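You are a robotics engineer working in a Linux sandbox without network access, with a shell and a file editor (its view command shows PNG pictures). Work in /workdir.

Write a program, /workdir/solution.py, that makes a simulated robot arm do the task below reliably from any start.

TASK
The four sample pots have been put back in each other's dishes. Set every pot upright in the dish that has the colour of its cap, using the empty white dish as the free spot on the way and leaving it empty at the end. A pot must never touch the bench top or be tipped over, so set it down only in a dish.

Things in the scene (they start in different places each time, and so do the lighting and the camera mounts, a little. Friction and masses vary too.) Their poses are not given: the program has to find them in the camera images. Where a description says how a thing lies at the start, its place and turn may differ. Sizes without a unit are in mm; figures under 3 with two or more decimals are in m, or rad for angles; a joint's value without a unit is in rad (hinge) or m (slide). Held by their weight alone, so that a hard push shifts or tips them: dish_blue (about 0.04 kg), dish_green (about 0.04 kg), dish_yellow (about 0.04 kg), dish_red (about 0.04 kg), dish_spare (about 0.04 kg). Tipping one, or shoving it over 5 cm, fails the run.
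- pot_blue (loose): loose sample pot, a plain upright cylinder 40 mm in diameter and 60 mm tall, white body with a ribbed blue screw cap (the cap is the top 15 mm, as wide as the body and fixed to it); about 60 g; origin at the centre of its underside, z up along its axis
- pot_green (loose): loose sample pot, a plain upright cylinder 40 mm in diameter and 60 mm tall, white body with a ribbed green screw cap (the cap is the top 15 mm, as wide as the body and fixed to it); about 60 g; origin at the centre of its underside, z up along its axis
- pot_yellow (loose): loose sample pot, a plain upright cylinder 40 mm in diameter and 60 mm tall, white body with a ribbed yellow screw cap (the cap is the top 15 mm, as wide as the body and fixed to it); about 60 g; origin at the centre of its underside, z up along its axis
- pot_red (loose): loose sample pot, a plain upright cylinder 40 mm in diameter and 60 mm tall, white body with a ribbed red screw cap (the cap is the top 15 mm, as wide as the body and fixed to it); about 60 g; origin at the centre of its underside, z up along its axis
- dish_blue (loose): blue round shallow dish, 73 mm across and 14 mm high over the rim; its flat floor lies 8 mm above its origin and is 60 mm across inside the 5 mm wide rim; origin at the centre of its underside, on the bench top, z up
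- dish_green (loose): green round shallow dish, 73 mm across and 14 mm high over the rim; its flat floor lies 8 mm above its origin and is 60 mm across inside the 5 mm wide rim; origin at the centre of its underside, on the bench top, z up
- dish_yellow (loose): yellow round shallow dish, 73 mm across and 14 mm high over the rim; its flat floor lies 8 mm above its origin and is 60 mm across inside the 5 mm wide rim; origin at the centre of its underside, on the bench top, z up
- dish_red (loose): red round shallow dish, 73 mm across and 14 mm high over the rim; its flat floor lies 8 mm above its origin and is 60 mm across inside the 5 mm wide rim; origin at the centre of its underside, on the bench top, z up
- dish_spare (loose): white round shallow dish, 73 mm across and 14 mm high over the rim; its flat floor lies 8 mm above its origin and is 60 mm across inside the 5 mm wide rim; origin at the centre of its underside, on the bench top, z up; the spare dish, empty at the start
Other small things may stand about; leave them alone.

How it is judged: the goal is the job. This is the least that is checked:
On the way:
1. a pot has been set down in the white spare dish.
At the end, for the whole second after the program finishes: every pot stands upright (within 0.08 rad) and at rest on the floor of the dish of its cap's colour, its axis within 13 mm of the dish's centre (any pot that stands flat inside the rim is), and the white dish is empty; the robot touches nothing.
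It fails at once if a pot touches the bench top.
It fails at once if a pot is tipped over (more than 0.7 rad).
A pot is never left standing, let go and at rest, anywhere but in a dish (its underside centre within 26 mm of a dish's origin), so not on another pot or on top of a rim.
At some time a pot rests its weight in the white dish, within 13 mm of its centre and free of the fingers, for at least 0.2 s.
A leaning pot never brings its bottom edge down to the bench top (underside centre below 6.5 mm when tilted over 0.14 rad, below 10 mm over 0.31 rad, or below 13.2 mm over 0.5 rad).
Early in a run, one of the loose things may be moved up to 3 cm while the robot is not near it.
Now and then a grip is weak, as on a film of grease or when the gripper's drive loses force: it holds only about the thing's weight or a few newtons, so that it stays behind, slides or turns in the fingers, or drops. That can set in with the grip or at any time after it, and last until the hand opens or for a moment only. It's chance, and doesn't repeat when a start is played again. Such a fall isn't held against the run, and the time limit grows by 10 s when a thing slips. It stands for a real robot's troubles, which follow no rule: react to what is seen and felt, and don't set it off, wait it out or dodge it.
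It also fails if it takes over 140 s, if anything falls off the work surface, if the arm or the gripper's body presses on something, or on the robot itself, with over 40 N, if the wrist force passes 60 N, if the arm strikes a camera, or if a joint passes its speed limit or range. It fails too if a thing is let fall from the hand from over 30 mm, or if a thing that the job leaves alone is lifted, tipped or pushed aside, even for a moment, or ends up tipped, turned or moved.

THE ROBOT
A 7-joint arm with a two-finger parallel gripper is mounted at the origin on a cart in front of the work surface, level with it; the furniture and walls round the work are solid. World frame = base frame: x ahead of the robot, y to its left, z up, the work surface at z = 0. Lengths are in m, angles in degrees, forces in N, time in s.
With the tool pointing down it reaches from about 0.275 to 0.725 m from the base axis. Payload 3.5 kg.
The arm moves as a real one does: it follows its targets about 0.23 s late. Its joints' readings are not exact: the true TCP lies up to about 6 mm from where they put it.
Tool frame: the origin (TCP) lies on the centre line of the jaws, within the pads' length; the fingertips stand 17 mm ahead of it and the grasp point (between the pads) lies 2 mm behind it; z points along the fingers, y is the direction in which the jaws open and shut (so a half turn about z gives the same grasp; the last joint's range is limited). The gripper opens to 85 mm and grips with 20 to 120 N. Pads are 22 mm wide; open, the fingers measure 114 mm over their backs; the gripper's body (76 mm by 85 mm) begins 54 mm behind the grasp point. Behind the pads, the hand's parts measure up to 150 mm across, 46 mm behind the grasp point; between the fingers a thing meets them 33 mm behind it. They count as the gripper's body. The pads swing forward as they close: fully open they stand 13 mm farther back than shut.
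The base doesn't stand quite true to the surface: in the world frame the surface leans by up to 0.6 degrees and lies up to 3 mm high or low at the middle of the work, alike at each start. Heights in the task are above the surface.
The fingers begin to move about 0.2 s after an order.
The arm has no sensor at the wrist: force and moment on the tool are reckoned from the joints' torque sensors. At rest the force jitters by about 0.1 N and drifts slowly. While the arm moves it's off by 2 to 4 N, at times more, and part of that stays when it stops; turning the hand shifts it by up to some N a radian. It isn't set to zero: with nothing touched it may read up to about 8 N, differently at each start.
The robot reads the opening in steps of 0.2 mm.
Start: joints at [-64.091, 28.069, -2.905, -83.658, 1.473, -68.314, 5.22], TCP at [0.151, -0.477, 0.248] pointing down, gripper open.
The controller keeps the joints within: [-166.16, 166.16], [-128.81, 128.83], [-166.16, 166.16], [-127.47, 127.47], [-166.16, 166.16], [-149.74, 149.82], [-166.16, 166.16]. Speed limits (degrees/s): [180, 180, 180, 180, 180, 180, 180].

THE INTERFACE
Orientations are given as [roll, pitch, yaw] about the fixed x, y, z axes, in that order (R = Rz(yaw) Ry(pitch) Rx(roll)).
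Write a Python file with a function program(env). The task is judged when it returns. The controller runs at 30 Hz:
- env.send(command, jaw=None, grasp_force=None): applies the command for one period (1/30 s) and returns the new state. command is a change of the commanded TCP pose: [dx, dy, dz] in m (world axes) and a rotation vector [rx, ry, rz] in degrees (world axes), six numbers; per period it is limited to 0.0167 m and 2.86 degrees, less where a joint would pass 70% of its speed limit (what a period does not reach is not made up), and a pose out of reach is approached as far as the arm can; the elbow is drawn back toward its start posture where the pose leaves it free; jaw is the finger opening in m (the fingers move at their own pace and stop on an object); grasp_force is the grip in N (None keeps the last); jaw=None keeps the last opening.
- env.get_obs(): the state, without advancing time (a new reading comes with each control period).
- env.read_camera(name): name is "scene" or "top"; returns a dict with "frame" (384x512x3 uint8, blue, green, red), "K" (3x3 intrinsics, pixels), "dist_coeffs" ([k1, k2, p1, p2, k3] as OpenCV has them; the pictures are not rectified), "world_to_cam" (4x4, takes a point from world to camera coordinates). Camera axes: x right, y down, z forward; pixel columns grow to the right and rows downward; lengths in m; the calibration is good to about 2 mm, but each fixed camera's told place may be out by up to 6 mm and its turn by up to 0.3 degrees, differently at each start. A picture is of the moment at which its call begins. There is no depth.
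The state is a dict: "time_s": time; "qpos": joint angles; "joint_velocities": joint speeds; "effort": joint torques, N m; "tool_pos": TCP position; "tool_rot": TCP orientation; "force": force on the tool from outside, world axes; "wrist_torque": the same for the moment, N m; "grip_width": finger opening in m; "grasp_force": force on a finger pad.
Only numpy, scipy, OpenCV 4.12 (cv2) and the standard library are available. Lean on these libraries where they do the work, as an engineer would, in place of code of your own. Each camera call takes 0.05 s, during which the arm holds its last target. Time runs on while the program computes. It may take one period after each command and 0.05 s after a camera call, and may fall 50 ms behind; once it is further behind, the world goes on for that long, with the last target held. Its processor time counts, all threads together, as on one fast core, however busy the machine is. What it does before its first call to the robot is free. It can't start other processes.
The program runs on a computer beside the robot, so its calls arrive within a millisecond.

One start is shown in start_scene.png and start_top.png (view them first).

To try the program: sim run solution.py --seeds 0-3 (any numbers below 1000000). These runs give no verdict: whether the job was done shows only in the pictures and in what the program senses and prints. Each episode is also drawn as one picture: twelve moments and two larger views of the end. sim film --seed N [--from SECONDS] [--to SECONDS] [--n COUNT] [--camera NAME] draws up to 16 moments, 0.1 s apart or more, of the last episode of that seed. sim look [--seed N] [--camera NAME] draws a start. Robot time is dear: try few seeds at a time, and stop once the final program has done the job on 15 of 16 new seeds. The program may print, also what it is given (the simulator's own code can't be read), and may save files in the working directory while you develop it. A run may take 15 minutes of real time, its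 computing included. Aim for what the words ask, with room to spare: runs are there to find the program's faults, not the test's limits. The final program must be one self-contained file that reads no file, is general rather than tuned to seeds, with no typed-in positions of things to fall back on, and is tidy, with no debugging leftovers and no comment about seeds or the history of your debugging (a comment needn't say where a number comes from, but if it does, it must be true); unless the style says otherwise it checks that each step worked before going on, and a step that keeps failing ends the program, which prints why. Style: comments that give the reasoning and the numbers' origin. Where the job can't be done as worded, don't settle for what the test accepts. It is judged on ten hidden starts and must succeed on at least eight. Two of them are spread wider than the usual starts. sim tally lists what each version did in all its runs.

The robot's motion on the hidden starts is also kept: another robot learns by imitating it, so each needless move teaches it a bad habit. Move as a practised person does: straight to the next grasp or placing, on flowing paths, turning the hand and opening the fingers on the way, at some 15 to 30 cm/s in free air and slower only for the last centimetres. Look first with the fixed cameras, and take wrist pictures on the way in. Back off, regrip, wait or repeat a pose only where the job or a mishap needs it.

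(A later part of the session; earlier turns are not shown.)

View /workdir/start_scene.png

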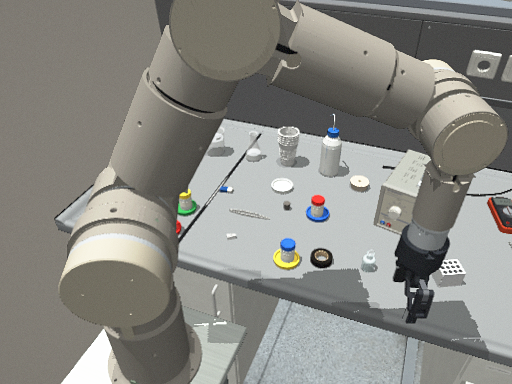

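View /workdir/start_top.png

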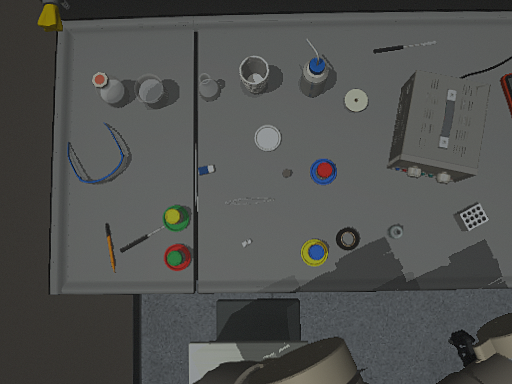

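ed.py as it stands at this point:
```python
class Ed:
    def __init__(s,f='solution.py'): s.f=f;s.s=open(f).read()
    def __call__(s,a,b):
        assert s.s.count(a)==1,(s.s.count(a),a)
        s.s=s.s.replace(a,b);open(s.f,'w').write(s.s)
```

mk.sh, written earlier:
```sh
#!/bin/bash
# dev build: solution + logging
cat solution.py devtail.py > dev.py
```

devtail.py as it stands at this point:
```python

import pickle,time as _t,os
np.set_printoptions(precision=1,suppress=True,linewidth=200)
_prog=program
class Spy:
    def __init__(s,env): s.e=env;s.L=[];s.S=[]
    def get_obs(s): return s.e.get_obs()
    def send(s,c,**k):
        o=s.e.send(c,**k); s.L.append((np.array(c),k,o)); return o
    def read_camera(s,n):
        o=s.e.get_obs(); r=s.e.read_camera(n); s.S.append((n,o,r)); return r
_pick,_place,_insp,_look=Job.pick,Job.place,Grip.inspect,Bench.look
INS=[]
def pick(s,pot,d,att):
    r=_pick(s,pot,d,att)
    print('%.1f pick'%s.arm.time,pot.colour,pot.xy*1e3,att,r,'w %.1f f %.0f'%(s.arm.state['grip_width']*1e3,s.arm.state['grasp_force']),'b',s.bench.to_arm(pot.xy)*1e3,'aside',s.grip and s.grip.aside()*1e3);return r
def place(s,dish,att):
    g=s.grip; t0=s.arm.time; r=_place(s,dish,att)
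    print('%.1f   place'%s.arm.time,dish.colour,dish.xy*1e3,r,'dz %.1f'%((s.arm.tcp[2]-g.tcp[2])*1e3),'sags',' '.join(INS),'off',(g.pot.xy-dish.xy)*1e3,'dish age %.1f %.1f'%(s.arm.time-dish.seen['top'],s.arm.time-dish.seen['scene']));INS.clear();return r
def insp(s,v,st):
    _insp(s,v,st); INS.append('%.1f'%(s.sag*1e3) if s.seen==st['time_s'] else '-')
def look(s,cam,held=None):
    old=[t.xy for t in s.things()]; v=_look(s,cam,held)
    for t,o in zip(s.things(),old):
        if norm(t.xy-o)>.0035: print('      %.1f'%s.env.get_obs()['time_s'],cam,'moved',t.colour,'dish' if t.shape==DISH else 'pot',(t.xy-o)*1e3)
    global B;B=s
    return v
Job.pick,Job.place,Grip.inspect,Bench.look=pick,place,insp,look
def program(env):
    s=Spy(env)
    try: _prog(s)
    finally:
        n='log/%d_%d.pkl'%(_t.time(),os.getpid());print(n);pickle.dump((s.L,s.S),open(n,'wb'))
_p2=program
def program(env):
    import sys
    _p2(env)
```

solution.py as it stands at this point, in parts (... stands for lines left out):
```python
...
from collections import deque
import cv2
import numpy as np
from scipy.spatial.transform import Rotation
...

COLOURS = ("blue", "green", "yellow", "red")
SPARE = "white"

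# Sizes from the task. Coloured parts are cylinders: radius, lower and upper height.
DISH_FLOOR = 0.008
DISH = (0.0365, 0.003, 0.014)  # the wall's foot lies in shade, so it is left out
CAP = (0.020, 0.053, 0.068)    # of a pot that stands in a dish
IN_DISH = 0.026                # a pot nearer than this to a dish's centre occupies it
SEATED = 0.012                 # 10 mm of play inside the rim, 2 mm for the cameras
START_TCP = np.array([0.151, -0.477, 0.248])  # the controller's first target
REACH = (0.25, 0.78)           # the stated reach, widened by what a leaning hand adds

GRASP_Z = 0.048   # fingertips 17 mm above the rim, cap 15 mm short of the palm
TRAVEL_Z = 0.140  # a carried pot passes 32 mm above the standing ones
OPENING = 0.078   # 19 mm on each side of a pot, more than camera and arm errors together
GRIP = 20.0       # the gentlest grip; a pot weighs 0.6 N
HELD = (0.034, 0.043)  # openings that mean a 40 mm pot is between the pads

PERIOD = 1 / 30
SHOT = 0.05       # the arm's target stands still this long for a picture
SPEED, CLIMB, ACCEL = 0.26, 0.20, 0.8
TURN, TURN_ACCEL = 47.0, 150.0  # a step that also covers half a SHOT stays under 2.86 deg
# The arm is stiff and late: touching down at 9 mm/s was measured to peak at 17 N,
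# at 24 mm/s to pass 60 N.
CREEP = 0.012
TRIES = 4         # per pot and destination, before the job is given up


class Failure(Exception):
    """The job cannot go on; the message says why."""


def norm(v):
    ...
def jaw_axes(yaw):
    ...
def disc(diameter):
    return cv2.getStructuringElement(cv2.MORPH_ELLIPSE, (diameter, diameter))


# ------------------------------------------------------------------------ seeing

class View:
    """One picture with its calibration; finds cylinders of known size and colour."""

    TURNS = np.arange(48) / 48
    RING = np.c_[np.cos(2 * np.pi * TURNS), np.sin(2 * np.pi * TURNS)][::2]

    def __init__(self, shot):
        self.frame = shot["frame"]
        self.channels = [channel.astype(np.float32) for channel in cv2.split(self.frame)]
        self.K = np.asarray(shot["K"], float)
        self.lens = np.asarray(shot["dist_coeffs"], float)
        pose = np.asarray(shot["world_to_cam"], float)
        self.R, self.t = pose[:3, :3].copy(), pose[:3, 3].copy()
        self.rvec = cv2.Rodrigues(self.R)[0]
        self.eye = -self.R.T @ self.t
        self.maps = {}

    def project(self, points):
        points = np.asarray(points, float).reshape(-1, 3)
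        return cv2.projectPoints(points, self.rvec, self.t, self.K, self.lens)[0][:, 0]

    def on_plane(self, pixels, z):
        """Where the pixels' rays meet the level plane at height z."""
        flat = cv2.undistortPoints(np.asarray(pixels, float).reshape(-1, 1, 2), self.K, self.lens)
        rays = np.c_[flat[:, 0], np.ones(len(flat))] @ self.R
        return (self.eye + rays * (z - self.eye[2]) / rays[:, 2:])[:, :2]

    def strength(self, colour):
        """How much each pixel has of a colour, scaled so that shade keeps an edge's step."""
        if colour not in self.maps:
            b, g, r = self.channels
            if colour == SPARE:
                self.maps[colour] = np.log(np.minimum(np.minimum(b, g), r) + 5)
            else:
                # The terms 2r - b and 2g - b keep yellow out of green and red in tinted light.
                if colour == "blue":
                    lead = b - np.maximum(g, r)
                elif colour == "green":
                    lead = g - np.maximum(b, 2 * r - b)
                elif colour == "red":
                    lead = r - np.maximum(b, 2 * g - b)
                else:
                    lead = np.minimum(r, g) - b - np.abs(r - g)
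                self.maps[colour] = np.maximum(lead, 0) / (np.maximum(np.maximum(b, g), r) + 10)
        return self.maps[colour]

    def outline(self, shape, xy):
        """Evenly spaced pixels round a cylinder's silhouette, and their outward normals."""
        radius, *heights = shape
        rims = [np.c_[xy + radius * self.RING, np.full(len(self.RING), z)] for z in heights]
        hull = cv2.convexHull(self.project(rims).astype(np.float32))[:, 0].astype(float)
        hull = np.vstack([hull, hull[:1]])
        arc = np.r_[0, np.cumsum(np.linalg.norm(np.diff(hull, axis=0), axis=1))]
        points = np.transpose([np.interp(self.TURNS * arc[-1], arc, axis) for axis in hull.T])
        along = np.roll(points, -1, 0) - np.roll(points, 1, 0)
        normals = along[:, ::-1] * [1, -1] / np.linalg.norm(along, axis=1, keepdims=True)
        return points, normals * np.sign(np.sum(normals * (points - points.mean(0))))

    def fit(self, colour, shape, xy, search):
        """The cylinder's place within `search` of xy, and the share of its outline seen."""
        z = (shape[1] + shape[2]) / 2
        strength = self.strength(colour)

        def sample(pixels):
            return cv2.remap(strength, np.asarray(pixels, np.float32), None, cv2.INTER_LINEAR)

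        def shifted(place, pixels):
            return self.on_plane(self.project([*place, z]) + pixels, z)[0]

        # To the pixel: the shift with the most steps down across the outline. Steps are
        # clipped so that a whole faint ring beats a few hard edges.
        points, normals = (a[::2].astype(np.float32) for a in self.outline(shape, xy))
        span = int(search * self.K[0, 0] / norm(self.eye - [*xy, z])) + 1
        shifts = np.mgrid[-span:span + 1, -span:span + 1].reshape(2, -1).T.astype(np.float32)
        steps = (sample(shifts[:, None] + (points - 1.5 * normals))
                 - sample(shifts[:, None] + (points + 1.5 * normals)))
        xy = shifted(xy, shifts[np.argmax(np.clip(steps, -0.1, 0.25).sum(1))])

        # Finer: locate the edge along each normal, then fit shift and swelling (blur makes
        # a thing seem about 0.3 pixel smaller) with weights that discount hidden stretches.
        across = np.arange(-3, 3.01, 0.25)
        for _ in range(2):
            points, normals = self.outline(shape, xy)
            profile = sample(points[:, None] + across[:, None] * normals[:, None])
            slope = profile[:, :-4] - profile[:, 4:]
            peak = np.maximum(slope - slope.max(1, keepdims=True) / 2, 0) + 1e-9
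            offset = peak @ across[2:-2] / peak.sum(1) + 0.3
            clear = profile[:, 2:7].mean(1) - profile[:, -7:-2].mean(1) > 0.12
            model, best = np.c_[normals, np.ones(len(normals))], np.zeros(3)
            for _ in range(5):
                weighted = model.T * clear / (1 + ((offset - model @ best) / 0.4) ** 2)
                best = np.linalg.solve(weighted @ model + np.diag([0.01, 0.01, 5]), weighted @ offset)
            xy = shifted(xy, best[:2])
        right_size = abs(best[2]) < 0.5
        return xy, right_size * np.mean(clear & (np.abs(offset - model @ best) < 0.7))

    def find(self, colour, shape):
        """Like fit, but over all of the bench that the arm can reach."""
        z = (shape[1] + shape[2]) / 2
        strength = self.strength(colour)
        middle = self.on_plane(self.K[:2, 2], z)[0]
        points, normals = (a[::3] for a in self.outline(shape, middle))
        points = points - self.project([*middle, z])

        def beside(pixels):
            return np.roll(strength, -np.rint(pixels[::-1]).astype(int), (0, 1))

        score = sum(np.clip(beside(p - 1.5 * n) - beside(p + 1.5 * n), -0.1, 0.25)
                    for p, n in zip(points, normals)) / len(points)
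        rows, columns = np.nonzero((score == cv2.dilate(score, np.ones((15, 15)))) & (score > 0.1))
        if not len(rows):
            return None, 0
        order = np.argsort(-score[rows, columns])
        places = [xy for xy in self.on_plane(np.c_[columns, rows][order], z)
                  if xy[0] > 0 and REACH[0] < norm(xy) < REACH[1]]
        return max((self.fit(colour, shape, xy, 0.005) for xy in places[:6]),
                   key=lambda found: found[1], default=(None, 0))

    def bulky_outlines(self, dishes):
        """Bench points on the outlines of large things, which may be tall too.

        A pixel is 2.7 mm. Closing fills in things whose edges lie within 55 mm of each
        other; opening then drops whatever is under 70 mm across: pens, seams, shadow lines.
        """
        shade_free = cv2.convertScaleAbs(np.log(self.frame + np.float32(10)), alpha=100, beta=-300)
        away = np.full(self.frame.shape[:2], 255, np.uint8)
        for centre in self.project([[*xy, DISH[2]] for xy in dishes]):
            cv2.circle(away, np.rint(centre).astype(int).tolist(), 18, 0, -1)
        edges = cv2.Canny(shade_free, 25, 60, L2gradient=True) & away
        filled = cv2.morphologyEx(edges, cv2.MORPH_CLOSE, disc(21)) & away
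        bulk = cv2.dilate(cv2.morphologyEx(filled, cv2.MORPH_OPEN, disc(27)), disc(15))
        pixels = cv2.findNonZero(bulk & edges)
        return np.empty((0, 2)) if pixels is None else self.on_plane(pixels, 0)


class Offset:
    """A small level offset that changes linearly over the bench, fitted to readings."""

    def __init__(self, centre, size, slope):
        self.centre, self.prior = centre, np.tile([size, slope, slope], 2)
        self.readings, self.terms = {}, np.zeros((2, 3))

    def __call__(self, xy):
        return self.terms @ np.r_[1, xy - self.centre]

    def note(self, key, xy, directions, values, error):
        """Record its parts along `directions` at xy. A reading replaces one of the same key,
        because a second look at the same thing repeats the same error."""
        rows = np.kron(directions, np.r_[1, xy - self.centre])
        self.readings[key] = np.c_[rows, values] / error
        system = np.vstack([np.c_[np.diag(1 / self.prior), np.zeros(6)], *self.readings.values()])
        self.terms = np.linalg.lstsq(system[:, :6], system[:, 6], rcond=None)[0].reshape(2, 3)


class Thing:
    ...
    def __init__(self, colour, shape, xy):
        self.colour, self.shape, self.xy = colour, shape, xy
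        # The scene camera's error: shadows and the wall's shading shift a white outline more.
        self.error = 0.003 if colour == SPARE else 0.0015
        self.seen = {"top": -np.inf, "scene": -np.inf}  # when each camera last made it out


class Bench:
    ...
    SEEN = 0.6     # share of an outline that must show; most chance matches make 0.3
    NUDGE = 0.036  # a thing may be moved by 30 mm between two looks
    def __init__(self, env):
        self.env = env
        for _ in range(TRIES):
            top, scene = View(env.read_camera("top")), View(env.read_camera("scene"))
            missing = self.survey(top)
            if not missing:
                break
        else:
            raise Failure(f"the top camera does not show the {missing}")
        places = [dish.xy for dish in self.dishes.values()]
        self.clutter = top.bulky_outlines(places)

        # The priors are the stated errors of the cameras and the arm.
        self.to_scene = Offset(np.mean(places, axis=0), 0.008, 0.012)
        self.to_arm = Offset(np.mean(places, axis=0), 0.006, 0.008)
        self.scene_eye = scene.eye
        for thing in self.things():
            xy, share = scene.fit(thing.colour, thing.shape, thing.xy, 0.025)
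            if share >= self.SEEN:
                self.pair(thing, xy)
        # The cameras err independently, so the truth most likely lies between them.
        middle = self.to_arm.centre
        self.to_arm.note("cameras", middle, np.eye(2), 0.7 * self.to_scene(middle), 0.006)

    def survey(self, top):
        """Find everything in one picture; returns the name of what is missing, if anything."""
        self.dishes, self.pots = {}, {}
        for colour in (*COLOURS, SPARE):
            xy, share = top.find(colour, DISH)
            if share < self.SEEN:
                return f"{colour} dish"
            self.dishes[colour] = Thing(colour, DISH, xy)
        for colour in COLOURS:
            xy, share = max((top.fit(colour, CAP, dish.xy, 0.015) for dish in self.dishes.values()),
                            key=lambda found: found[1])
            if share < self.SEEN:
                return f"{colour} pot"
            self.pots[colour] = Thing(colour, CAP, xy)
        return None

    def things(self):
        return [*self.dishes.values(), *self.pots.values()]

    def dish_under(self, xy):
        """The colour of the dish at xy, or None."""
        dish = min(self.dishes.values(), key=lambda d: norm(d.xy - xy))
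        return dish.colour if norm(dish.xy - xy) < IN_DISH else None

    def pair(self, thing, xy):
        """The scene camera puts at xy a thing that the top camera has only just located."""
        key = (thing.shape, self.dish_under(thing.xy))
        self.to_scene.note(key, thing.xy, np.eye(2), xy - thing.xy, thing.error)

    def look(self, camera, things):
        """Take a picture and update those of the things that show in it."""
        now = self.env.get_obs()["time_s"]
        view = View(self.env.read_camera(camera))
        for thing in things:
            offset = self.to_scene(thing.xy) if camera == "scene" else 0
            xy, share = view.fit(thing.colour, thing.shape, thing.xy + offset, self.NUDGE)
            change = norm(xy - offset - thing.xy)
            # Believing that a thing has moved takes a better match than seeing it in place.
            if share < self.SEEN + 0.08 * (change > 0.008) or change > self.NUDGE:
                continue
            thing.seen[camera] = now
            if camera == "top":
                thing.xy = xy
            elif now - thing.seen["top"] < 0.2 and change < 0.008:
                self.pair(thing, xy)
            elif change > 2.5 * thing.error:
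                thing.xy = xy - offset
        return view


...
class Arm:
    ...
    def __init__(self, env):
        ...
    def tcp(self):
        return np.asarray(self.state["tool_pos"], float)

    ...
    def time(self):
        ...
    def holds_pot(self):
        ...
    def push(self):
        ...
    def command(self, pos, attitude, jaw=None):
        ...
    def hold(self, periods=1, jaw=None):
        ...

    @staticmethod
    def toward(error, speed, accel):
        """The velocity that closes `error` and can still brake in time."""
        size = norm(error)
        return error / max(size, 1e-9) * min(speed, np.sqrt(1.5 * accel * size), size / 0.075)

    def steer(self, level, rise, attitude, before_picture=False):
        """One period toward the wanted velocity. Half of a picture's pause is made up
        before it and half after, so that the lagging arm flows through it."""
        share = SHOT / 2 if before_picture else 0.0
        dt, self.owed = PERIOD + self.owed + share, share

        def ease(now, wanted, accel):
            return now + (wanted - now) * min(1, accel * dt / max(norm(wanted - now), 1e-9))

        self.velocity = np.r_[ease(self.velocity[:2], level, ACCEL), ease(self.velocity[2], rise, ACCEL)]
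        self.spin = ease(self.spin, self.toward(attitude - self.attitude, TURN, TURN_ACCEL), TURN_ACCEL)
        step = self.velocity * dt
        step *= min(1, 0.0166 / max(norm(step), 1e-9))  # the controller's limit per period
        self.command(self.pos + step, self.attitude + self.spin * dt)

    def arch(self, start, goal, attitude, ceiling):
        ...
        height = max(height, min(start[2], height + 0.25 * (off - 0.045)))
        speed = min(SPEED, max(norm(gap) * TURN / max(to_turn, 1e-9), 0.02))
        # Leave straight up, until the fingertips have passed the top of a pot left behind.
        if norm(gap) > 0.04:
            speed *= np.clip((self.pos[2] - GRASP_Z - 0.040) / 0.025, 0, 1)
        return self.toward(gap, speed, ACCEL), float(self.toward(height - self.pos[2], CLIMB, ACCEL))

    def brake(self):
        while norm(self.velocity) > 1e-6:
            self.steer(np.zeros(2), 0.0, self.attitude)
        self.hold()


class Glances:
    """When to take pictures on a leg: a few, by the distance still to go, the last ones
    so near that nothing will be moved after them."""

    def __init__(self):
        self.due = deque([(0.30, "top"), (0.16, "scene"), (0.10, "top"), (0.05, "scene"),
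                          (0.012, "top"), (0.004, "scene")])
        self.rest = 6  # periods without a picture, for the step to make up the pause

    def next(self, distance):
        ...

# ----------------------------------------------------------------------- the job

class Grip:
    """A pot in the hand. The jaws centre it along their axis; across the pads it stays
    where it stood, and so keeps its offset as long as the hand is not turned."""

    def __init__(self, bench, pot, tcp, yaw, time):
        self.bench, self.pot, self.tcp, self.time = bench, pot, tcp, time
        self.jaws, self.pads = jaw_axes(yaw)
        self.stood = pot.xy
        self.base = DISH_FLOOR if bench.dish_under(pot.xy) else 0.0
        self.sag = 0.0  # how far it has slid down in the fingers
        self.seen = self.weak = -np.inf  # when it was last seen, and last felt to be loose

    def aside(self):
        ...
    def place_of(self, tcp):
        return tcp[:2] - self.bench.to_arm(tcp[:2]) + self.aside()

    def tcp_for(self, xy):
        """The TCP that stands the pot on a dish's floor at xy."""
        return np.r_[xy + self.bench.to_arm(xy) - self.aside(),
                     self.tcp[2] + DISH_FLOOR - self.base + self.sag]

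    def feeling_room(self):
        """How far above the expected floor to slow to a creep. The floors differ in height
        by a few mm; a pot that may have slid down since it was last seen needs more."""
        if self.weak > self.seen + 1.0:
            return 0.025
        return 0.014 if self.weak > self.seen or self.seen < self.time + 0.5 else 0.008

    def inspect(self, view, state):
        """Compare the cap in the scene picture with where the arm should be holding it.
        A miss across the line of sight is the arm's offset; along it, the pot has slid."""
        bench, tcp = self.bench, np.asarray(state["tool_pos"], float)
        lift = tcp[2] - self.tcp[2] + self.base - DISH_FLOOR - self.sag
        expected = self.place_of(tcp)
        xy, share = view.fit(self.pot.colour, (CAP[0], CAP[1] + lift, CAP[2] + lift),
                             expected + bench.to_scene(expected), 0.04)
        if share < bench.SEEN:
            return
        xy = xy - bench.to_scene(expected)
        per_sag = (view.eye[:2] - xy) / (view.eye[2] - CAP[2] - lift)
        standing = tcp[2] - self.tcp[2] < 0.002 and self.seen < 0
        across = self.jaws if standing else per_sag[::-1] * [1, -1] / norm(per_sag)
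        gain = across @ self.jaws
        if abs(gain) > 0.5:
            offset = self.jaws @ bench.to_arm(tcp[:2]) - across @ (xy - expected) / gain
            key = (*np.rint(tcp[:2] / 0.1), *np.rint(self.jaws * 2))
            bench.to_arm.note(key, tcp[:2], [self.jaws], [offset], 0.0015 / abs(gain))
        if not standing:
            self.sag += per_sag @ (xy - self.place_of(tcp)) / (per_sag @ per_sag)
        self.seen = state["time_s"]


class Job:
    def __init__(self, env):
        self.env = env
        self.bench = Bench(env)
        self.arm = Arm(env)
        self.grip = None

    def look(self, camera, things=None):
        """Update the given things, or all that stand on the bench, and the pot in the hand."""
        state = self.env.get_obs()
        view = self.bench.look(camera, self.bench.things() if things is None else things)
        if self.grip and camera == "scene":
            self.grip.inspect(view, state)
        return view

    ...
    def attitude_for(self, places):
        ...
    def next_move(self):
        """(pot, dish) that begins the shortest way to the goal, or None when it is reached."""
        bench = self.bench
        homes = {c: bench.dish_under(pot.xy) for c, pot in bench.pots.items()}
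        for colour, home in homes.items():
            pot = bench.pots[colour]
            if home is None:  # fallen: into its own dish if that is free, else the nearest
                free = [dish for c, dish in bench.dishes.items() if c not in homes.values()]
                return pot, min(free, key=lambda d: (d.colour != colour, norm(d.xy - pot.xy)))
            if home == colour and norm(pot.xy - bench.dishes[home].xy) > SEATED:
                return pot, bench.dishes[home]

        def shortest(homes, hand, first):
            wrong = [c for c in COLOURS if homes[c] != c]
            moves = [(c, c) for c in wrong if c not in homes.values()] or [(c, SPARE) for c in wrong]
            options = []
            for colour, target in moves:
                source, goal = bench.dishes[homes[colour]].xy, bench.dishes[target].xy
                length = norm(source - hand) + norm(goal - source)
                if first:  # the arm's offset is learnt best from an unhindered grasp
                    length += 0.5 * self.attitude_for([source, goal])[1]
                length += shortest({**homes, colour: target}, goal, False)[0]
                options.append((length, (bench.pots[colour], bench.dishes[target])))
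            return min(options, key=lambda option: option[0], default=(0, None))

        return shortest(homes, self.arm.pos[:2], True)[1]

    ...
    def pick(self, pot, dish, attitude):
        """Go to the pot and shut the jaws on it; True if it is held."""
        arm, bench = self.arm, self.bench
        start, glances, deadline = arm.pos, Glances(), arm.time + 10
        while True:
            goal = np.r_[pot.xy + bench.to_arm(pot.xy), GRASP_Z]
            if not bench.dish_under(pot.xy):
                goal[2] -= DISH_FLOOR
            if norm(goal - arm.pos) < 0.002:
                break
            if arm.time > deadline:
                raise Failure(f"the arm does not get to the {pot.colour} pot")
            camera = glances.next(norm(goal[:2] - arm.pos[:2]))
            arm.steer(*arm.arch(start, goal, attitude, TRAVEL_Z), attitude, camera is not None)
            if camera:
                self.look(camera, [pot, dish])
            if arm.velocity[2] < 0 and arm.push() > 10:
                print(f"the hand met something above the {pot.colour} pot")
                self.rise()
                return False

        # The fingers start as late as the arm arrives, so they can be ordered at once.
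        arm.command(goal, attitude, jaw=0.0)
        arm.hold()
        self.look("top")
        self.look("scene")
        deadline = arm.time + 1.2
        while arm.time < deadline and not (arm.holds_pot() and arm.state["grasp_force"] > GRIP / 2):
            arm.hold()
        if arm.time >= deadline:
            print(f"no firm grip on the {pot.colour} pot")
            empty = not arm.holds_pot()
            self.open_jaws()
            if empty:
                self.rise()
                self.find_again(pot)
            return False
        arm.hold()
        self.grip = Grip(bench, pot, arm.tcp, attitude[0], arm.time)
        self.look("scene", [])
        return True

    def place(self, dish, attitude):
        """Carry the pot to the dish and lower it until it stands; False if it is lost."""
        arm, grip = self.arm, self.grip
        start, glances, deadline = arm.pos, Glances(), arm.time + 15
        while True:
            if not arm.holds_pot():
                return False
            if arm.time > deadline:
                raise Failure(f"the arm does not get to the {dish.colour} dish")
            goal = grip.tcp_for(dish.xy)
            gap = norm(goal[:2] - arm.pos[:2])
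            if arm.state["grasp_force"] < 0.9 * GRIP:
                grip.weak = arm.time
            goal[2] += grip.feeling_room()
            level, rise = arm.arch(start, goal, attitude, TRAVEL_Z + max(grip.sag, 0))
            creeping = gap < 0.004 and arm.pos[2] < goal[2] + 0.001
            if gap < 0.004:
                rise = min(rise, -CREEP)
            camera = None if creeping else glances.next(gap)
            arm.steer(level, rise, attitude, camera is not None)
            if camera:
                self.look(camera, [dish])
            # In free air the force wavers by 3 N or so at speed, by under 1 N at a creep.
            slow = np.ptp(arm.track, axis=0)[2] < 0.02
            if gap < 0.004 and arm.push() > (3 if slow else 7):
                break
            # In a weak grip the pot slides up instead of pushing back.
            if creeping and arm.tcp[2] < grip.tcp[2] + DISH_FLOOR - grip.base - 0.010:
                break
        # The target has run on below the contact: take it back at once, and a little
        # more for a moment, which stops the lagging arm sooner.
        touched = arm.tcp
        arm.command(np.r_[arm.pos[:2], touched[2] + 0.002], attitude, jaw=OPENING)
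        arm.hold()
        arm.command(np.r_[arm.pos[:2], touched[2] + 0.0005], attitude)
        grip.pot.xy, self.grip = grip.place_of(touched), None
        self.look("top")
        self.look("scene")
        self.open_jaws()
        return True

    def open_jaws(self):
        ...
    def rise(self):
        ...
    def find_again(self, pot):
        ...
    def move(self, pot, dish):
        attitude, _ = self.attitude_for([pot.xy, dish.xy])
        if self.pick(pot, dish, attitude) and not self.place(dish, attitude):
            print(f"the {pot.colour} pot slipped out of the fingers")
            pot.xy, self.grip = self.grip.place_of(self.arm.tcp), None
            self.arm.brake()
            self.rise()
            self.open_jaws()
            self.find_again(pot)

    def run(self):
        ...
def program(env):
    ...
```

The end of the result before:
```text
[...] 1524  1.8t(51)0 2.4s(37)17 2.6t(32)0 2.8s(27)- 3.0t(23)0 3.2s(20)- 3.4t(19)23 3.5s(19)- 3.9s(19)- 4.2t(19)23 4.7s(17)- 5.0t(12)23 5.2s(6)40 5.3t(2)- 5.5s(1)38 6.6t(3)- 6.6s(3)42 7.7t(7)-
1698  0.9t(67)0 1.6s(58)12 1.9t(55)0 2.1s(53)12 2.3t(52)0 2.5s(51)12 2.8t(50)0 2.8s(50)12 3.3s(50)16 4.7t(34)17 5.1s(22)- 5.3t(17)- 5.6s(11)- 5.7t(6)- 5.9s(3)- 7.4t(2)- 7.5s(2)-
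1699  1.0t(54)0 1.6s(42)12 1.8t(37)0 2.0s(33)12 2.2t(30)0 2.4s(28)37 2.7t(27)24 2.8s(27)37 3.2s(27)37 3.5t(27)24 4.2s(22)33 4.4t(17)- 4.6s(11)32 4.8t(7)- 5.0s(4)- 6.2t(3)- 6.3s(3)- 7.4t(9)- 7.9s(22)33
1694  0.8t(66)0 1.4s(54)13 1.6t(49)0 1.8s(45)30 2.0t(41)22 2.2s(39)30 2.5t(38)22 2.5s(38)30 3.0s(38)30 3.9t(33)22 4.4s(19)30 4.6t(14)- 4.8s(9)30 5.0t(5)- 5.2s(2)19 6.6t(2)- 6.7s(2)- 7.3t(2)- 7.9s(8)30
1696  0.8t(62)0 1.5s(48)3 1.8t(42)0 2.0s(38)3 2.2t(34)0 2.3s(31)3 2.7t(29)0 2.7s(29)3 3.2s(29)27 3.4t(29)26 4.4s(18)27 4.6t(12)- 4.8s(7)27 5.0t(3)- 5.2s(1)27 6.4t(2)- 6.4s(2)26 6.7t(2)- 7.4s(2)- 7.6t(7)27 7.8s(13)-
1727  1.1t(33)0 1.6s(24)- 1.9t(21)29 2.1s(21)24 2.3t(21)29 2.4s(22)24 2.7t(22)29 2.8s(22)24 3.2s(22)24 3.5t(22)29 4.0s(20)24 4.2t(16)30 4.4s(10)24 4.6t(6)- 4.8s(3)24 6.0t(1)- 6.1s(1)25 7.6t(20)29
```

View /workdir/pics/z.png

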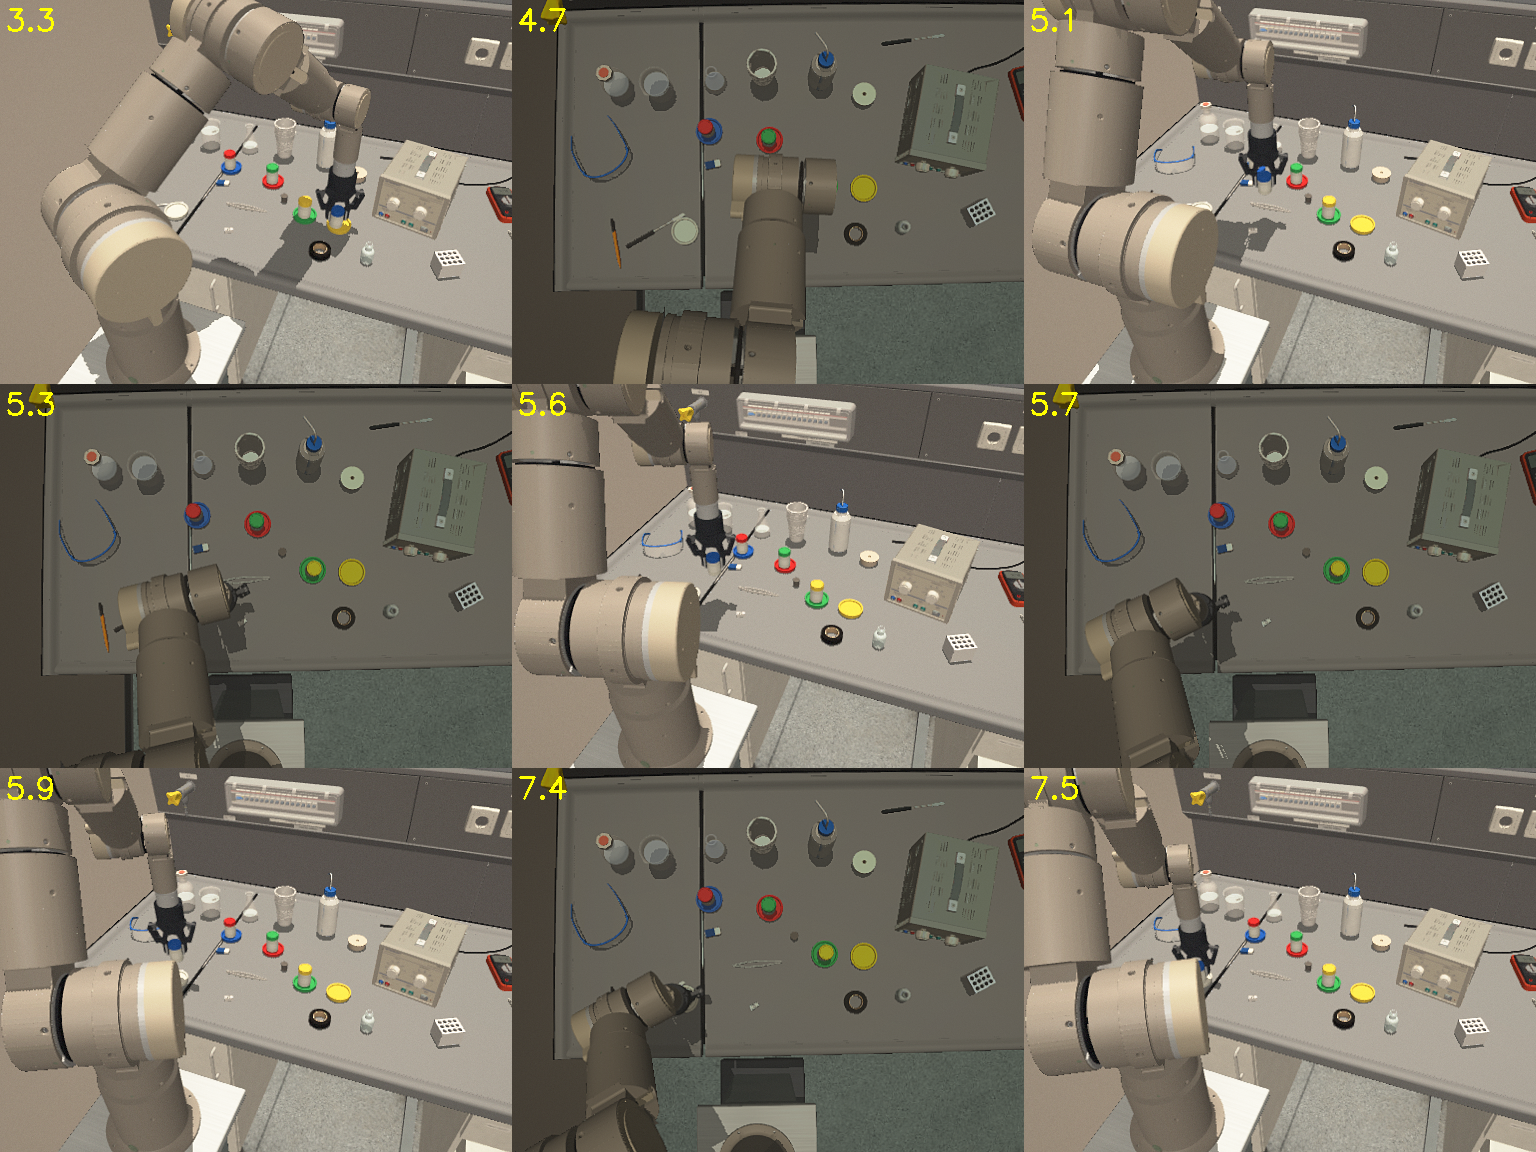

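```bash
cd /workdir; python3 - <<'E'
from ed import Ed
rep=Ed()
rep('''HELD = (0.034''','''# Pad force tells of a weak grip. In trials a firm one read over 20 N, one that still
# carried the pot 8 to 18 N, and one that left it behind 5 N.
WEAK, LIMP = 19.0, 7.5
HELD = (0.034''')
rep('''# The arm is stiff and late: touching down at 9 mm/s was measured to peak at 17 N,
# at 24 mm/s to pass 60 N.
CREEP = 0.012
''','''# The arm is stiff and late: in trials, touching down at 12 mm/s peaked at up to 40 N,
# and at 24 mm/s it passed the 60 N limit.
CREEP = 0.009
# Fitted to 45 trial placings: a carried pot ends further out in x than the arm reports,
# by 10 mm per m carried in x and -6 mm per m carried in y.
ARM_SLOPE = np.array([[-0.010, 0.006], [0.0, 0.0]])
''')
rep('''    """A small level offset that changes linearly over the bench, fitted to readings."""

    def __init__(self, centre, size, slope):
        self.centre, self.prior = centre, np.tile([size, slope, slope], 2)
        self.readings, self.terms = {}, np.zeros((2, 3))
''','''    """A small level offset that changes linearly over the bench, fitted to readings.

    `size` and `slope` say how far it may be from the expected one at `centre` and per m.
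    """

    def __init__(self, centre, size, slope, expected_slope=np.zeros((2, 2))):
        self.centre, self.terms = centre, np.c_[np.zeros(2), expected_slope]
        spread = np.tile([size, slope, slope], 2)
        self.readings = {"prior": np.c_[np.eye(6), self.terms.ravel()] / spread[:, None]}
''')
rep("system = np.vstack([np.c_[np.diag(1 / self.prior), np.zeros(6)], *self.readings.values()])","system = np.vstack(list(self.readings.values()))")
rep("0.006, 0.008)\n","0.006, 0.008, ARM_SLOPE)\n")
rep('''            self.dishes[colour] = Thing(colour, DISH, xy)''','''            self.dishes[colour] = Thing(colour, SPARE_DISH if colour == SPARE else DISH, xy)''')
rep("CAP = (0.020, 0.053","SPARE_DISH = (0.0365, 0.005, 0.014)  # less of a white wall stands out from the bench\nCAP = (0.020, 0.053")
rep('''        self.to_scene.note(key, thing.xy''','''        thing.paired = True
        self.to_scene.note(key, thing.xy''')
rep('''        self.seen = {"top"''','''        self.paired = False  # whether both cameras have had it in view
        self.seen = {"top"''')
rep('''        for thing in things:
''','''        for thing in things:
            if camera == "scene" and thing.colour == SPARE and SPARE in self.homes().values():
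                continue  # from the side, a pot's white body merges with the white dish
''')
rep('''    def pair(self''','''    def homes(self):
        return {colour: self.dish_under(pot.xy) for colour, pot in self.pots.items()}

    def pair(self''')
rep('''        homes = {c: bench.dish_under(pot.xy) for c, pot in bench.pots.items()}
''','''        homes = bench.homes()
''')
rep("if home == colour and norm","if home in (colour, SPARE) and norm")
rep('''                if first:  # the arm's offset is learnt best from an unhindered grasp
                    length += 0.5 * self.attitude_for([source, goal])[1]
''','''                if first and target == SPARE:
                    # The arm's offset is learnt best from an unhindered grasp.
                    length += 0.5 * self.attitude_for([source, goal])[1]
                    # If only the top camera sees the white dish, the arm should not cover
                    # it (by lying within 25 deg of its bearing) while it may yet be moved.
                    covers = source @ goal > 0.9 * norm(source) * norm(goal)
                    length += 0.5 * (covers and not bench.dishes[SPARE].paired)
''')
rep('''        self.due = deque([(0.30, "top"), (0.16, "scene"), (0.10, "top"), (0.05, "scene"),
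                          (0.012, "top"), (0.004, "scene")])''','''        # The arm hides the goal from the top camera over the last 0.15 m or so.
        self.due = deque([(0.32, "top"), (0.21, "top"), (0.15, "scene"), (0.09, "top"),
                          (0.04, "scene"), (0.004, "scene")])''')
# grip bookkeeping
rep('''    def __init__(self, bench, pot, tcp, yaw, time):
        self.bench, self.pot, self.tcp, self.time = bench, pot, tcp, time
''','''    def __init__(self, bench, pot, tcp, yaw):
        self.bench, self.pot, self.tcp = bench, pot, tcp
''')
rep('''        self.base = DISH_FLOOR if bench.dish_under(pot.xy) else 0.0
        self.sag = 0.0  # how far it has slid down in the fingers
        self.seen = self.weak = -np.inf  # when it was last seen, and last felt to be loose
''','''        self.source = bench.dishes.get(bench.dish_under(pot.xy))  # None: from the bench top
        self.base = DISH_FLOOR if self.source else 0.0
        self.sag = 0.0         # how far it has slid down in the fingers
        self.checked = False   # seen in the hand since it was lifted
        self.doubtful = False  # the grip has weakened since it was last seen
        self.forces = deque([GRIP], maxlen=5)
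''')
s=rep.s;a=s.index("    def feeling_room");b=s.index("    def inspect")
rep(s[a:b],'''    def feel(self, force):
        self.doubtful |= force < WEAK <= self.forces[-1]
        self.forces.append(force)

    def limp(self):
        """Too weak to carry the pot, and for more than an instant."""
        return max(self.forces) < LIMP

    def feeling_room(self):
        """How far above the expected floor to slow to a creep. In trials the floor was met
        up to 3 mm early; a pot that may have slid down unseen needs more."""
        if self.doubtful:
            return 0.030
        return 0.007 if self.checked and self.forces[-1] >= WEAK else 0.012

''')
rep('''    def inspect(self, view, state):''','''    def inspect(self, view, tcp, standing):''')
rep('''        bench, tcp = self.bench, np.asarray(state["tool_pos"], float)
''','''        bench = self.bench
''')
rep('''        standing = tcp[2] - self.tcp[2] < 0.002 and self.seen < 0
''','')
rep('''        self.seen = state["time_s"]
''','''            self.checked, self.doubtful = True, False
''')
rep('''        state = self.env.get_obs()
        view =''','''        tcp = self.arm.tcp
        view =''')
rep("self.grip.inspect(view, state)","self.grip.inspect(view, tcp, standing)")
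rep("def look(self, camera, things=None):","def look(self, camera, things=None, standing=False):")
rep('''        return np.asarray(self.state["tool_pos"], float)''','''        return np.asarray(self.env.get_obs()["tool_pos"], float)''')
s=rep.s;a=s.index("        deadline = arm.time + 1.2\n");b=s.index("    def place(self")
rep(s[a:b],'''        widths, deadline = deque([np.inf], maxlen=2), arm.time + 1.5
        while arm.time < deadline and (widths[-1] > HELD[1] or widths[0] - widths[-1] > 0.0005):
            arm.hold()
            widths.append(arm.state["grip_width"])
        if arm.holds_pot() and arm.state["grasp_force"] > LIMP:
            self.grip = Grip(bench, pot, arm.tcp, attitude[0])
            self.look("scene", [], standing=True)
            return True
        print(f"no firm grip on the {pot.colour} pot")
        missed = not arm.holds_pot()
        self.open_jaws()
        if missed:
            self.rise()
            self.find_again(pot)
        return False

''')
rep('''            goal = grip.tcp_for(dish.xy)
            gap = norm(goal[:2] - arm.pos[:2])
            if arm.state["grasp_force"] < 0.9 * GRIP:
                grip.weak = arm.time
''','''            grip.feel(arm.state["grasp_force"])
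            if grip.limp() and grip.source and (norm(grip.source.xy - arm.pos[:2])
                                                < norm(dish.xy - arm.pos[:2])):
                print(f"limp grip: the {grip.pot.colour} pot goes back for a fresh one")
                dish, glances = grip.source, Glances()
            goal = grip.tcp_for(dish.xy)
            gap = norm(goal[:2] - arm.pos[:2])
''')
rep("by under 1 N at a creep.","by about 1 N at a creep.")
rep('''            self.arm.brake()
            self.rise()
''','''            self.arm.brake(jaw=OPENING)
            self.rise()
''')
rep('''    def brake(self):
        while norm(self.velocity) > 1e-6:
            self.steer(np.zeros(2), 0.0, self.attitude)
        self.hold()
''','''    def brake(self, jaw=None):
        while norm(self.velocity) > 1e-6:
            self.steer(np.zeros(2), 0.0, self.attitude, jaw=jaw)
        self.hold(jaw=jaw)
''')
rep("attitude, before_picture=False):","attitude, before_picture=False, jaw=None):")
rep("self.attitude + self.spin * dt)","self.attitude + self.spin * dt, jaw)")

d=Ed('devtail.py')
d('''def insp(s,v,st):
    _insp(s,v,st); INS.append('%.1f'%(s.sag*1e3) if s.seen==st['time_s'] else '-')''','''def insp(s,v,t,st):
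    k=(s.sag,s.bench.to_arm.terms.sum());_insp(s,v,t,st); INS.append('%.1f'%(s.sag*1e3) if k!=(s.sag,s.bench.to_arm.terms.sum()) else '-')''')
d("t.shape==DISH else","t.shape!=CAP else")
d("n='log/%d_%d.pkl'%(_t.time(),os.getpid());print(n);pickle.dump((s.L,s.S),open(n,'wb'))","""n='log/%d_%d.pkl'%(_t.time(),os.getpid());print(n);pickle.dump((s.L,s.S[:110]),open(n,'wb'))""")
E
./mk.sh; mkdir -p old; mv log/* old/; sim run dev.py --seeds 20,6,100-103 | grep -v drawn; python3 ev.py 6 | grep -v slope; sim tally
```

```text
seed 20: ran (42.86 s, 0.26 s of it while the program computed)
  peaks (forces smoothed over 0.04 s; joint_speed as a share of its limit): {'wrist_N': 16.89, 'joint_speed': 0.37}
  printed:
          2.3 top moved white dish [ -0.7 -24.1]
    3.6 pick green [ 660.9 -260.3] [0. 8.] True w 39.5 f 20 b [1.3 2.1] aside [-0.6 -0. ]
    8.4   place white [ 453.3 -207.8] True dz -10.3 sags 0.0 -0.9 -1.5 -1.8 off [0.3 0.4] dish age 6.1 3.4
    11.2 pick yellow [461.3 111.6] [15.  8.] True w 39.5 f 22 b [5.6 1.4] aside [-1.5 -0.4]
    15.0   place yellow [ 664.2 -261.3] True dz 2.6 sags 0.0 1.1 1.0 2.1 off [0.4 0.3] dish age 2.4 0.1
    17.3 pick green [ 454.6 -209.4] [15.  0.] True w 39.5 f 22 b [1.7 2. ] aside [-2.1 -0.6]
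    20.7   place green [463.8 112.3] True dz -1.8 sags 0.0 -0.6 -1.1 -0.6 off [0.4 0.6] dish age 2.5 0.1
    23.0 pick red [649.4 218.9] [15.  0.] True w 39.5 f 21 b [3.1 0.3] aside [-1.4 -0.4]
    28.3   place white [ 453.4 -207.8] True dz -8.8 sags 0.0 -0.6 -0.3 -0.6 off [0.3 0.4] dish age 3.3 2.9
    30.9 pick blue [692.1 -70.6] [15.  8.] True w 39.5 f 21 b [0.7 1.5] aside [-1.1 -0.3]
    34.1   place blue [652.3 220.3] True dz -2.3 sags 0.0 -1.6 -2.2 -2.6 off [ 0.6 -0.1] dish age 2.3 0.1
    37.5 pick red [ 454.2 -208.2] [15.  8.] True w 39.5 f 22 b [1.7 2.2] aside [-2.3 -0.6]
          40.5 scene moved blue pot [3.8 0.3]
    40.5   place red [691.  -70.7] True dz 1.1 sags 0.0 -0.2 -0.2 0.1 off [0.6 1. ] dish age 2.3 0.1
    done: every pot is in the dish of its colour
    log/1799220671_1919.pkl
seed 6: ran (44.45 s, 0.18 s of it while the program computed)
  peaks (forces smoothed over 0.04 s; joint_speed as a share of its limit): {'wrist_N': 20.32, 'joint_speed': 0.35}
  printed:
    3.3 pick yellow [ 540.  -194.6] [15.  0.] True w 39.5 f 20 b [3.6 0.4] aside [-0.3 -0.1]
          4.2 top moved white dish [23.7 -2.7]
    7.3   place white [611.3 211.3] True dz -1.4 sags 0.0 -1.1 -1.2 -0.8 off [0.6 0.2] dish age 0.2 1.8
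    9.7 pick blue [410.1 124.3] [15.  0.] True w 39.5 f 21 b [6.7 0.8] aside [-1.8 -0.5]
    14.4   place blue [ 540.6 -193. ] True dz -6.4 sags 0.0 -0.6 -0.3 -0.1 off [0.1 0.4] dish age 3.3 0.1
    17.5 pick yellow [612.4 211.5] [15.  0.] True w 39.5 f 22 b [ 5.7 -0.9] aside [-1.  -0.3]
    22.1   place yellow [408.6 127.1] True dz -9.8 sags 0.0 -1.1 -1.1 -1.3 off [0.1 0.4] dish age 3.5 7.8
    25.0 pick red [711.8 -62.3] [15.  8.] True w 39.5 f 21 b [ 3.2 -1.5] aside [-0.8 -0.2]
    28.4   place white [611.5 210.9] True dz -2.7 sags 0.0 -1.7 -2.0 -2.1 off [0.1 0.2] dish age 2.6 1.8
    32.0 pick green [ 640.6 -326.2] [60.  0.] True w 39.5 f 21 b [-3.6 -1.6] aside [-1.7 -3. ]
    35.3   place green [712.5 -63.1] True dz -1.0 sags 0.0 - -1.3 -1.4 off [0.  0.3] dish age 2.5 0.1
    37.9 pick red [611.9 210.2] [65.  0.] True w 39.5 f 22 b [ 0.3 -2.8] aside [-0.7 -1.6]
    42.1   place red [ 643.7 -323.6] True dz 1.9 sags 0.0 0.6 0.8 - off [-0.2 -0.2] dish age 2.0 0.1
    done: every pot is in the dish of its colour
    log/1799220693_1921.pkl
seed 100: ran (35.33 s, 0.13 s of it while the program computed)
  peaks (forces smoothed over 0.04 s; joint_speed as a share of its limit): {'wrist_N': 17.79, 'joint_speed': 0.41}
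  printed:
    3.3 pick yellow [ 486.5 -200.7] [15.  0.] True w 39.5 f 20 b [3.3 4.7] aside [-0.3 -0.1]
          4.1 top moved white dish [10.3 18.9]
    7.2   place white [531.6 196.9] True dz -1.4 sags 0.0 0.3 0.4 -0.6 off [0.1 0.3] dish age 2.7 1.8
    9.3 pick green [393.1 159. ] [20.  0.] True w 39.5 f 21 b [5.8 6.9] aside [-1.6 -0.6]
    12.9   place green [ 483.1 -199.1] True dz 1.5 sags - 1.0 1.4 0.8 off [0.2 0.1] dish age 1.9 0.1
    15.1 pick red [ 643.6 -325.8] [60.  0.] True w 39.5 f 22 b [-1.   2.8] aside [-1.1 -1.9]
    20.5   place red [394.1 162.1] True dz -12.0 sags 0.0 -1.9 -1.4 -2.3 off [0.  0.3] dish age 3.5 5.8
    23.2 pick blue [656.2  17.2] [60.  0.] True w 39.5 f 22 b [-4.2  3.8] aside [-0.4 -0.7]
          26.7 scene moved red pot [-5.9  2.3]
    26.8   place blue [ 641.3 -325.9] True dz 1.0 sags - - - - off [0.2 0.1] dish age 2.0 0.1
    30.4 pick yellow [531.8 197.9] [35.  0.] True w 39.5 f 22 b [-1.9  3.8] aside [-0.6 -0.4]
    33.0   place yellow [653.6  19. ] True dz 0.3 sags 0.0 2.1 1.3 0.7 off [0.3 0.5] dish age 1.6 0.1
    done: every pot is in the dish of its colour
    log/1799220787_1920.pkl
seed 101: ran (37.99 s, 0.23 s of it while the program computed)
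  peaks (forces smoothed over 0.04 s; joint_speed as a share of its limit): {'wrist_N': 21.36, 'joint_speed': 0.35}
  printed:
    3.5 pick red [413.4 -86. ] [20.  0.] True w 39.5 f 20 b [ 1.2 -2.4] aside [-0.8 -0.3]
          3.7 top moved white dish [-24.    1.6]
    6.9   place white [392.  193.1] True dz -0.8 sags 0.0 0.8 -0.2 -0.4 off [0.  0.3] dish age 3.3 4.7
    8.9 pick blue [509.8 133. ] [20.  0.] True w 39.5 f 21 b [ 1.4 -1.9] aside [-1.3 -0.5]
    12.2   place blue [415.9 -86.1] True dz -0.3 sags 0.0 0.3 0.1 0.5 off [-0.5  0.4] dish age 2.2 0.1
    14.7 pick red [393.2 192.3] [20.  0.] True w 39.5 f 21 b [ 2.8 -1.6] aside [-1.3 -0.5]
    17.5   place red [508.9 132.6] True dz 0.5 sags - - 0.5 1.4 off [0.1 0.4] dish age 2.1 0.1
    20.1 pick green [ 508.7 -149.3] [20.  0.] True w 39.5 f 21 b [ 0.1 -3. ] aside [-1.  -0.3]
    23.9   place white [392.6 193.2] True dz -3.1 sags 0.0 -0.7 -2.6 -1.8 off [-0.1  0.4] dish age 2.7 21.7
    26.4 pick yellow [647.6 219. ] [20.  0.] True w 39.5 f 21 b [ 1.  -3.2] aside [-0.9 -0.3]
    29.9   place yellow [ 509.6 -145.8] True dz -1.6 sags 0.0 -0.0 0.9 1.1 off [ 0.3 -0.1] dish age 1.8 0.1
    32.8 pick green [393.7 192.1] [20.  0.] True w 39.5 f 21 b [ 2.9 -1.8] aside [-1.4 -0.5]
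    35.6   place green [648.4 217.9] True dz 0.5 sags - 0.9 2.0 2.0 off [0.2 0.4] dish age 1.7 0.1
    done: every pot is in the dish of its colour
    log/1799220653_1922.pkl
seed 102: ran (33.18 s, 0.08 s of it while the program computed)
  peaks (forces smoothed over 0.04 s; joint_speed as a share of its limit): {'wrist_N': 17.04, 'joint_speed': 0.35}
  printed:
          1.8 top moved white dish [-22.9  -3.7]
    3.7 pick red [ 650.1 -288.8] [35.  8.] True w 39.5 f 20 b [-3.7 -1.9] aside [-0.3 -0.2]
    7.1   place white [674.2 -41.3] True dz -1.1 sags 0.0 -0.1 -0.2 -0.2 off [0.3 0.3] dish age 2.7 1.8
    9.6 pick green [449.   84.9] [35.  8.] True w 39.5 f 21 b [ 1.3 -3. ] aside [-1.8 -1.3]
    13.4   place green [ 653.8 -287.9] True dz 2.7 sags 0.0 1.0 2.0 2.9 off [0.1 0.3] dish age 2.5 0.1
    15.4 pick yellow [ 558.1 -232. ] [25.  0.] True w 39.5 f 21 b [-3.4 -3.8] aside [-3.2 -1.5]
    19.1   place yellow [451.1  88.8] True dz -3.2 sags 0.0 -0.8 -1.6 -2.0 off [-3.2 -0.4] dish age 2.7 0.1
    21.3 pick blue [552.1 238.9] [25.  0.] True w 39.5 f 21 b [-0.2 -5.2] aside [-1.8 -0.8]
    25.3   place blue [ 554.8 -234.4] True dz 1.4 sags 0.0 0.9 1.1 1.6 off [ 1.1 -0.3] dish age 2.0 0.1
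    27.6 pick red [672.7 -38.4] [25.  0.] True w 39.5 f 21 b [-4.3 -5.4] aside [-2.1 -1. ]
    30.9   place red [550.  234.8] True dz -2.9 sags 0.0 -1.0 -2.0 -3.1 off [ 1.3 -0.4] dish age 2.4 0.1
    done: every pot is in the dish of its colour
    log/1799220776_1993.pkl
seed 103: ran (39.47 s, 0.15 s of it while the program computed)
  peaks (forces smoothed over 0.04 s; joint_speed as a share of its limit): {'wrist_N': 14.53, 'joint_speed': 0.33}
  printed:
          1.5 top moved white dish [-13.3 -10.7]
    3.7 pick blue [ 665.7 -187.5] [0. 8.] True w 39.5 f 20 b [ -2.7 -15.9] aside [-0.6 -0. ]
          7.0 top moved yellow dish [0.  3.9]
    7.1   place white [ 454.8 -168.8] True dz -1.8 sags 0.0 -0.1 -0.7 -1.1 off [0.  0.5] dish age 5.2 2.0
    9.9 pick yellow [518.1 144.9] [15.  8.] True w 39.5 f 21 b [  1.6 -15. ] aside [-0.7 -0.2]
    13.6   place yellow [ 665.4 -186.6] True dz 2.1 sags 0.0 1.8 2.2 3.0 off [0.4 0.4] dish age 2.1 0.1
    15.9 pick blue [ 457.6 -169.1] [15.  0.] True w 39.5 f 22 b [  0.1 -15.9] aside [-1.7 -0.5]
    19.4   place blue [518.  143.7] True dz -1.8 sags 0.0 0.6 0.1 0.3 off [0.5 0.7] dish age 2.6 0.1
    21.4 pick green [498.6 257.6] [20.  0.] True w 39.5 f 22 b [  2.3 -13.7] aside [-1.3 -0.5]
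    25.3   place white [ 455.4 -169.2] True dz 0.9 sags 0.0 1.5 2.1 1.8 off [0.7 0.8] dish age 2.0 1.6
    27.6 pick red [616.7 -18.1] [20.  0.] True w 39.5 f 22 b [ -0.5 -15.4] aside [-1.1 -0.4]
    30.9   place red [500.3 253.5] True dz -2.8 sags 0.0 -0.6 -1.6 -1.8 off [0.4 0.5] dish age 3.1 2.3
    34.1 pick green [ 456.7 -169.2] [20.  0.] True w 39.5 f 22 b [ -0.2 -15.6] aside [-1.7 -0.6]
    37.2   place green [615.1 -17.8] True dz -0.2 sags 0.0 0.8 1.2 1.1 off [0.4 0.7] dish age 2.6 0.1
    done: every pot is in the dish of its colour
    log/1799220836_2007.pkl
6 run
1922 r>wt[ 0.7 -1. ] F20 | b>bs[0.4 1. ] F23 | r>rs[0.2 0.2] F14 | g>wt[ 0.8 -1. ] F20 | y>ys[-0.7 -0.2] F17 | g>gs[ 0.5 -0.3] F11
1919 g>wt[ 1.1 -1.7] F13 | y>ys[3.2 0.3] F9 | g>gs[ 1.3 -0.1] F19 | r>wt[ 0.3 -0.2] F16 | b>bs[5.  0.1] F9 | r>rs[2.8 1.8] F10
      weak 4.9..8.1 z 143..40 force 13.4
      weak 24.6..28.0 z 142..41 force 13.2
1921 y>wt[ 0.8 -0.5] F13 | b>bs[2.5 1.6] F12 | y>ys[-1.  -1.2] F20 | r>wt[-0.1 -1.2] F10 | g>gs[0.4 1.3] F10 | r>rs[0.2 2.1] F10
      weak 9.9..14.1 z 51..45 force 14.1
      weak 21.0..21.8 z 48..41 force 18.4
1993 r>wt[-2.5  3. ] F12 | g>gs[1.  3.5] F9 | y>ys[-2.9  0.2] F19 | b>bs[1.7 1.8] F10 | r>rs[ 2.  -0.1] F12
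1920 y>wt[-0.3  1.2] F11 | g>gs[ 0.8 -1.6] F16 | None F-0 | b>bs[-2.2  0.6] F10 | y>ys[0.6 1.1] F13
      weak 16.6..20.3 z 143..39 force 11.5
2007 b>wt[2.4 0.1] F17 | y>ys[1.3 0.3] F9 | b>bs[ 0.7 -0.5] F17 | g>wt[1.7 0.3] F13 | r>rs[1.4 0.1] F12 | g>gs[-0.8  0.7] F12
scale [0.  1.1] rms 1.7 -> 1.5 max 3.7
scale+radial [ 3.   0.9 -2.9] rms 1.7 -> 1.4 max 3.9
scale+lean [-0.2  0.8  1.6] rms 1.7 -> 1.3 max 3.3
jaw dir rms 1.2 max 3.9 33
version 1, grab.py: 2 runs, on seeds 0-1; peak wrist force 0 N, highest fall 0 mm, largest shift of a thing to be left alone 0 mm
version 2, grab.py: 22 runs, on seeds 2-23; peak wrist force 0 N, highest fall 0 mm, largest shift of a thing to be left alone 0 mm
version 3, exp.py: 1 runs, on seeds 0; peak wrist force 60 N, highest fall 0 mm, largest shift of a thing to be left alone 0 mm
version 4, exp.py: 1 runs, on seeds 0; peak wrist force 17 N, highest fall 0 mm, largest shift of a thing to be left alone 0 mm
version 5, dev.py: 4 runs, on seeds 0,6,14,23; peak wrist force 36 N, highest fall 0 mm, largest shift of a thing to be left alone 0 mm
version 6, dev.py: 6 runs, on seeds 1,3,11,17-18,20; peak wrist force 40 N, highest fall 0 mm, largest shift of a thing to be left alone 0 mm
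version 7, dev.py: 6 runs, on seeds 6,20,100-103; peak wrist force 21 N, highest fall 0 mm, largest shift of a thing to be left alone 0 mm
The program as it stands hasn't run.
```

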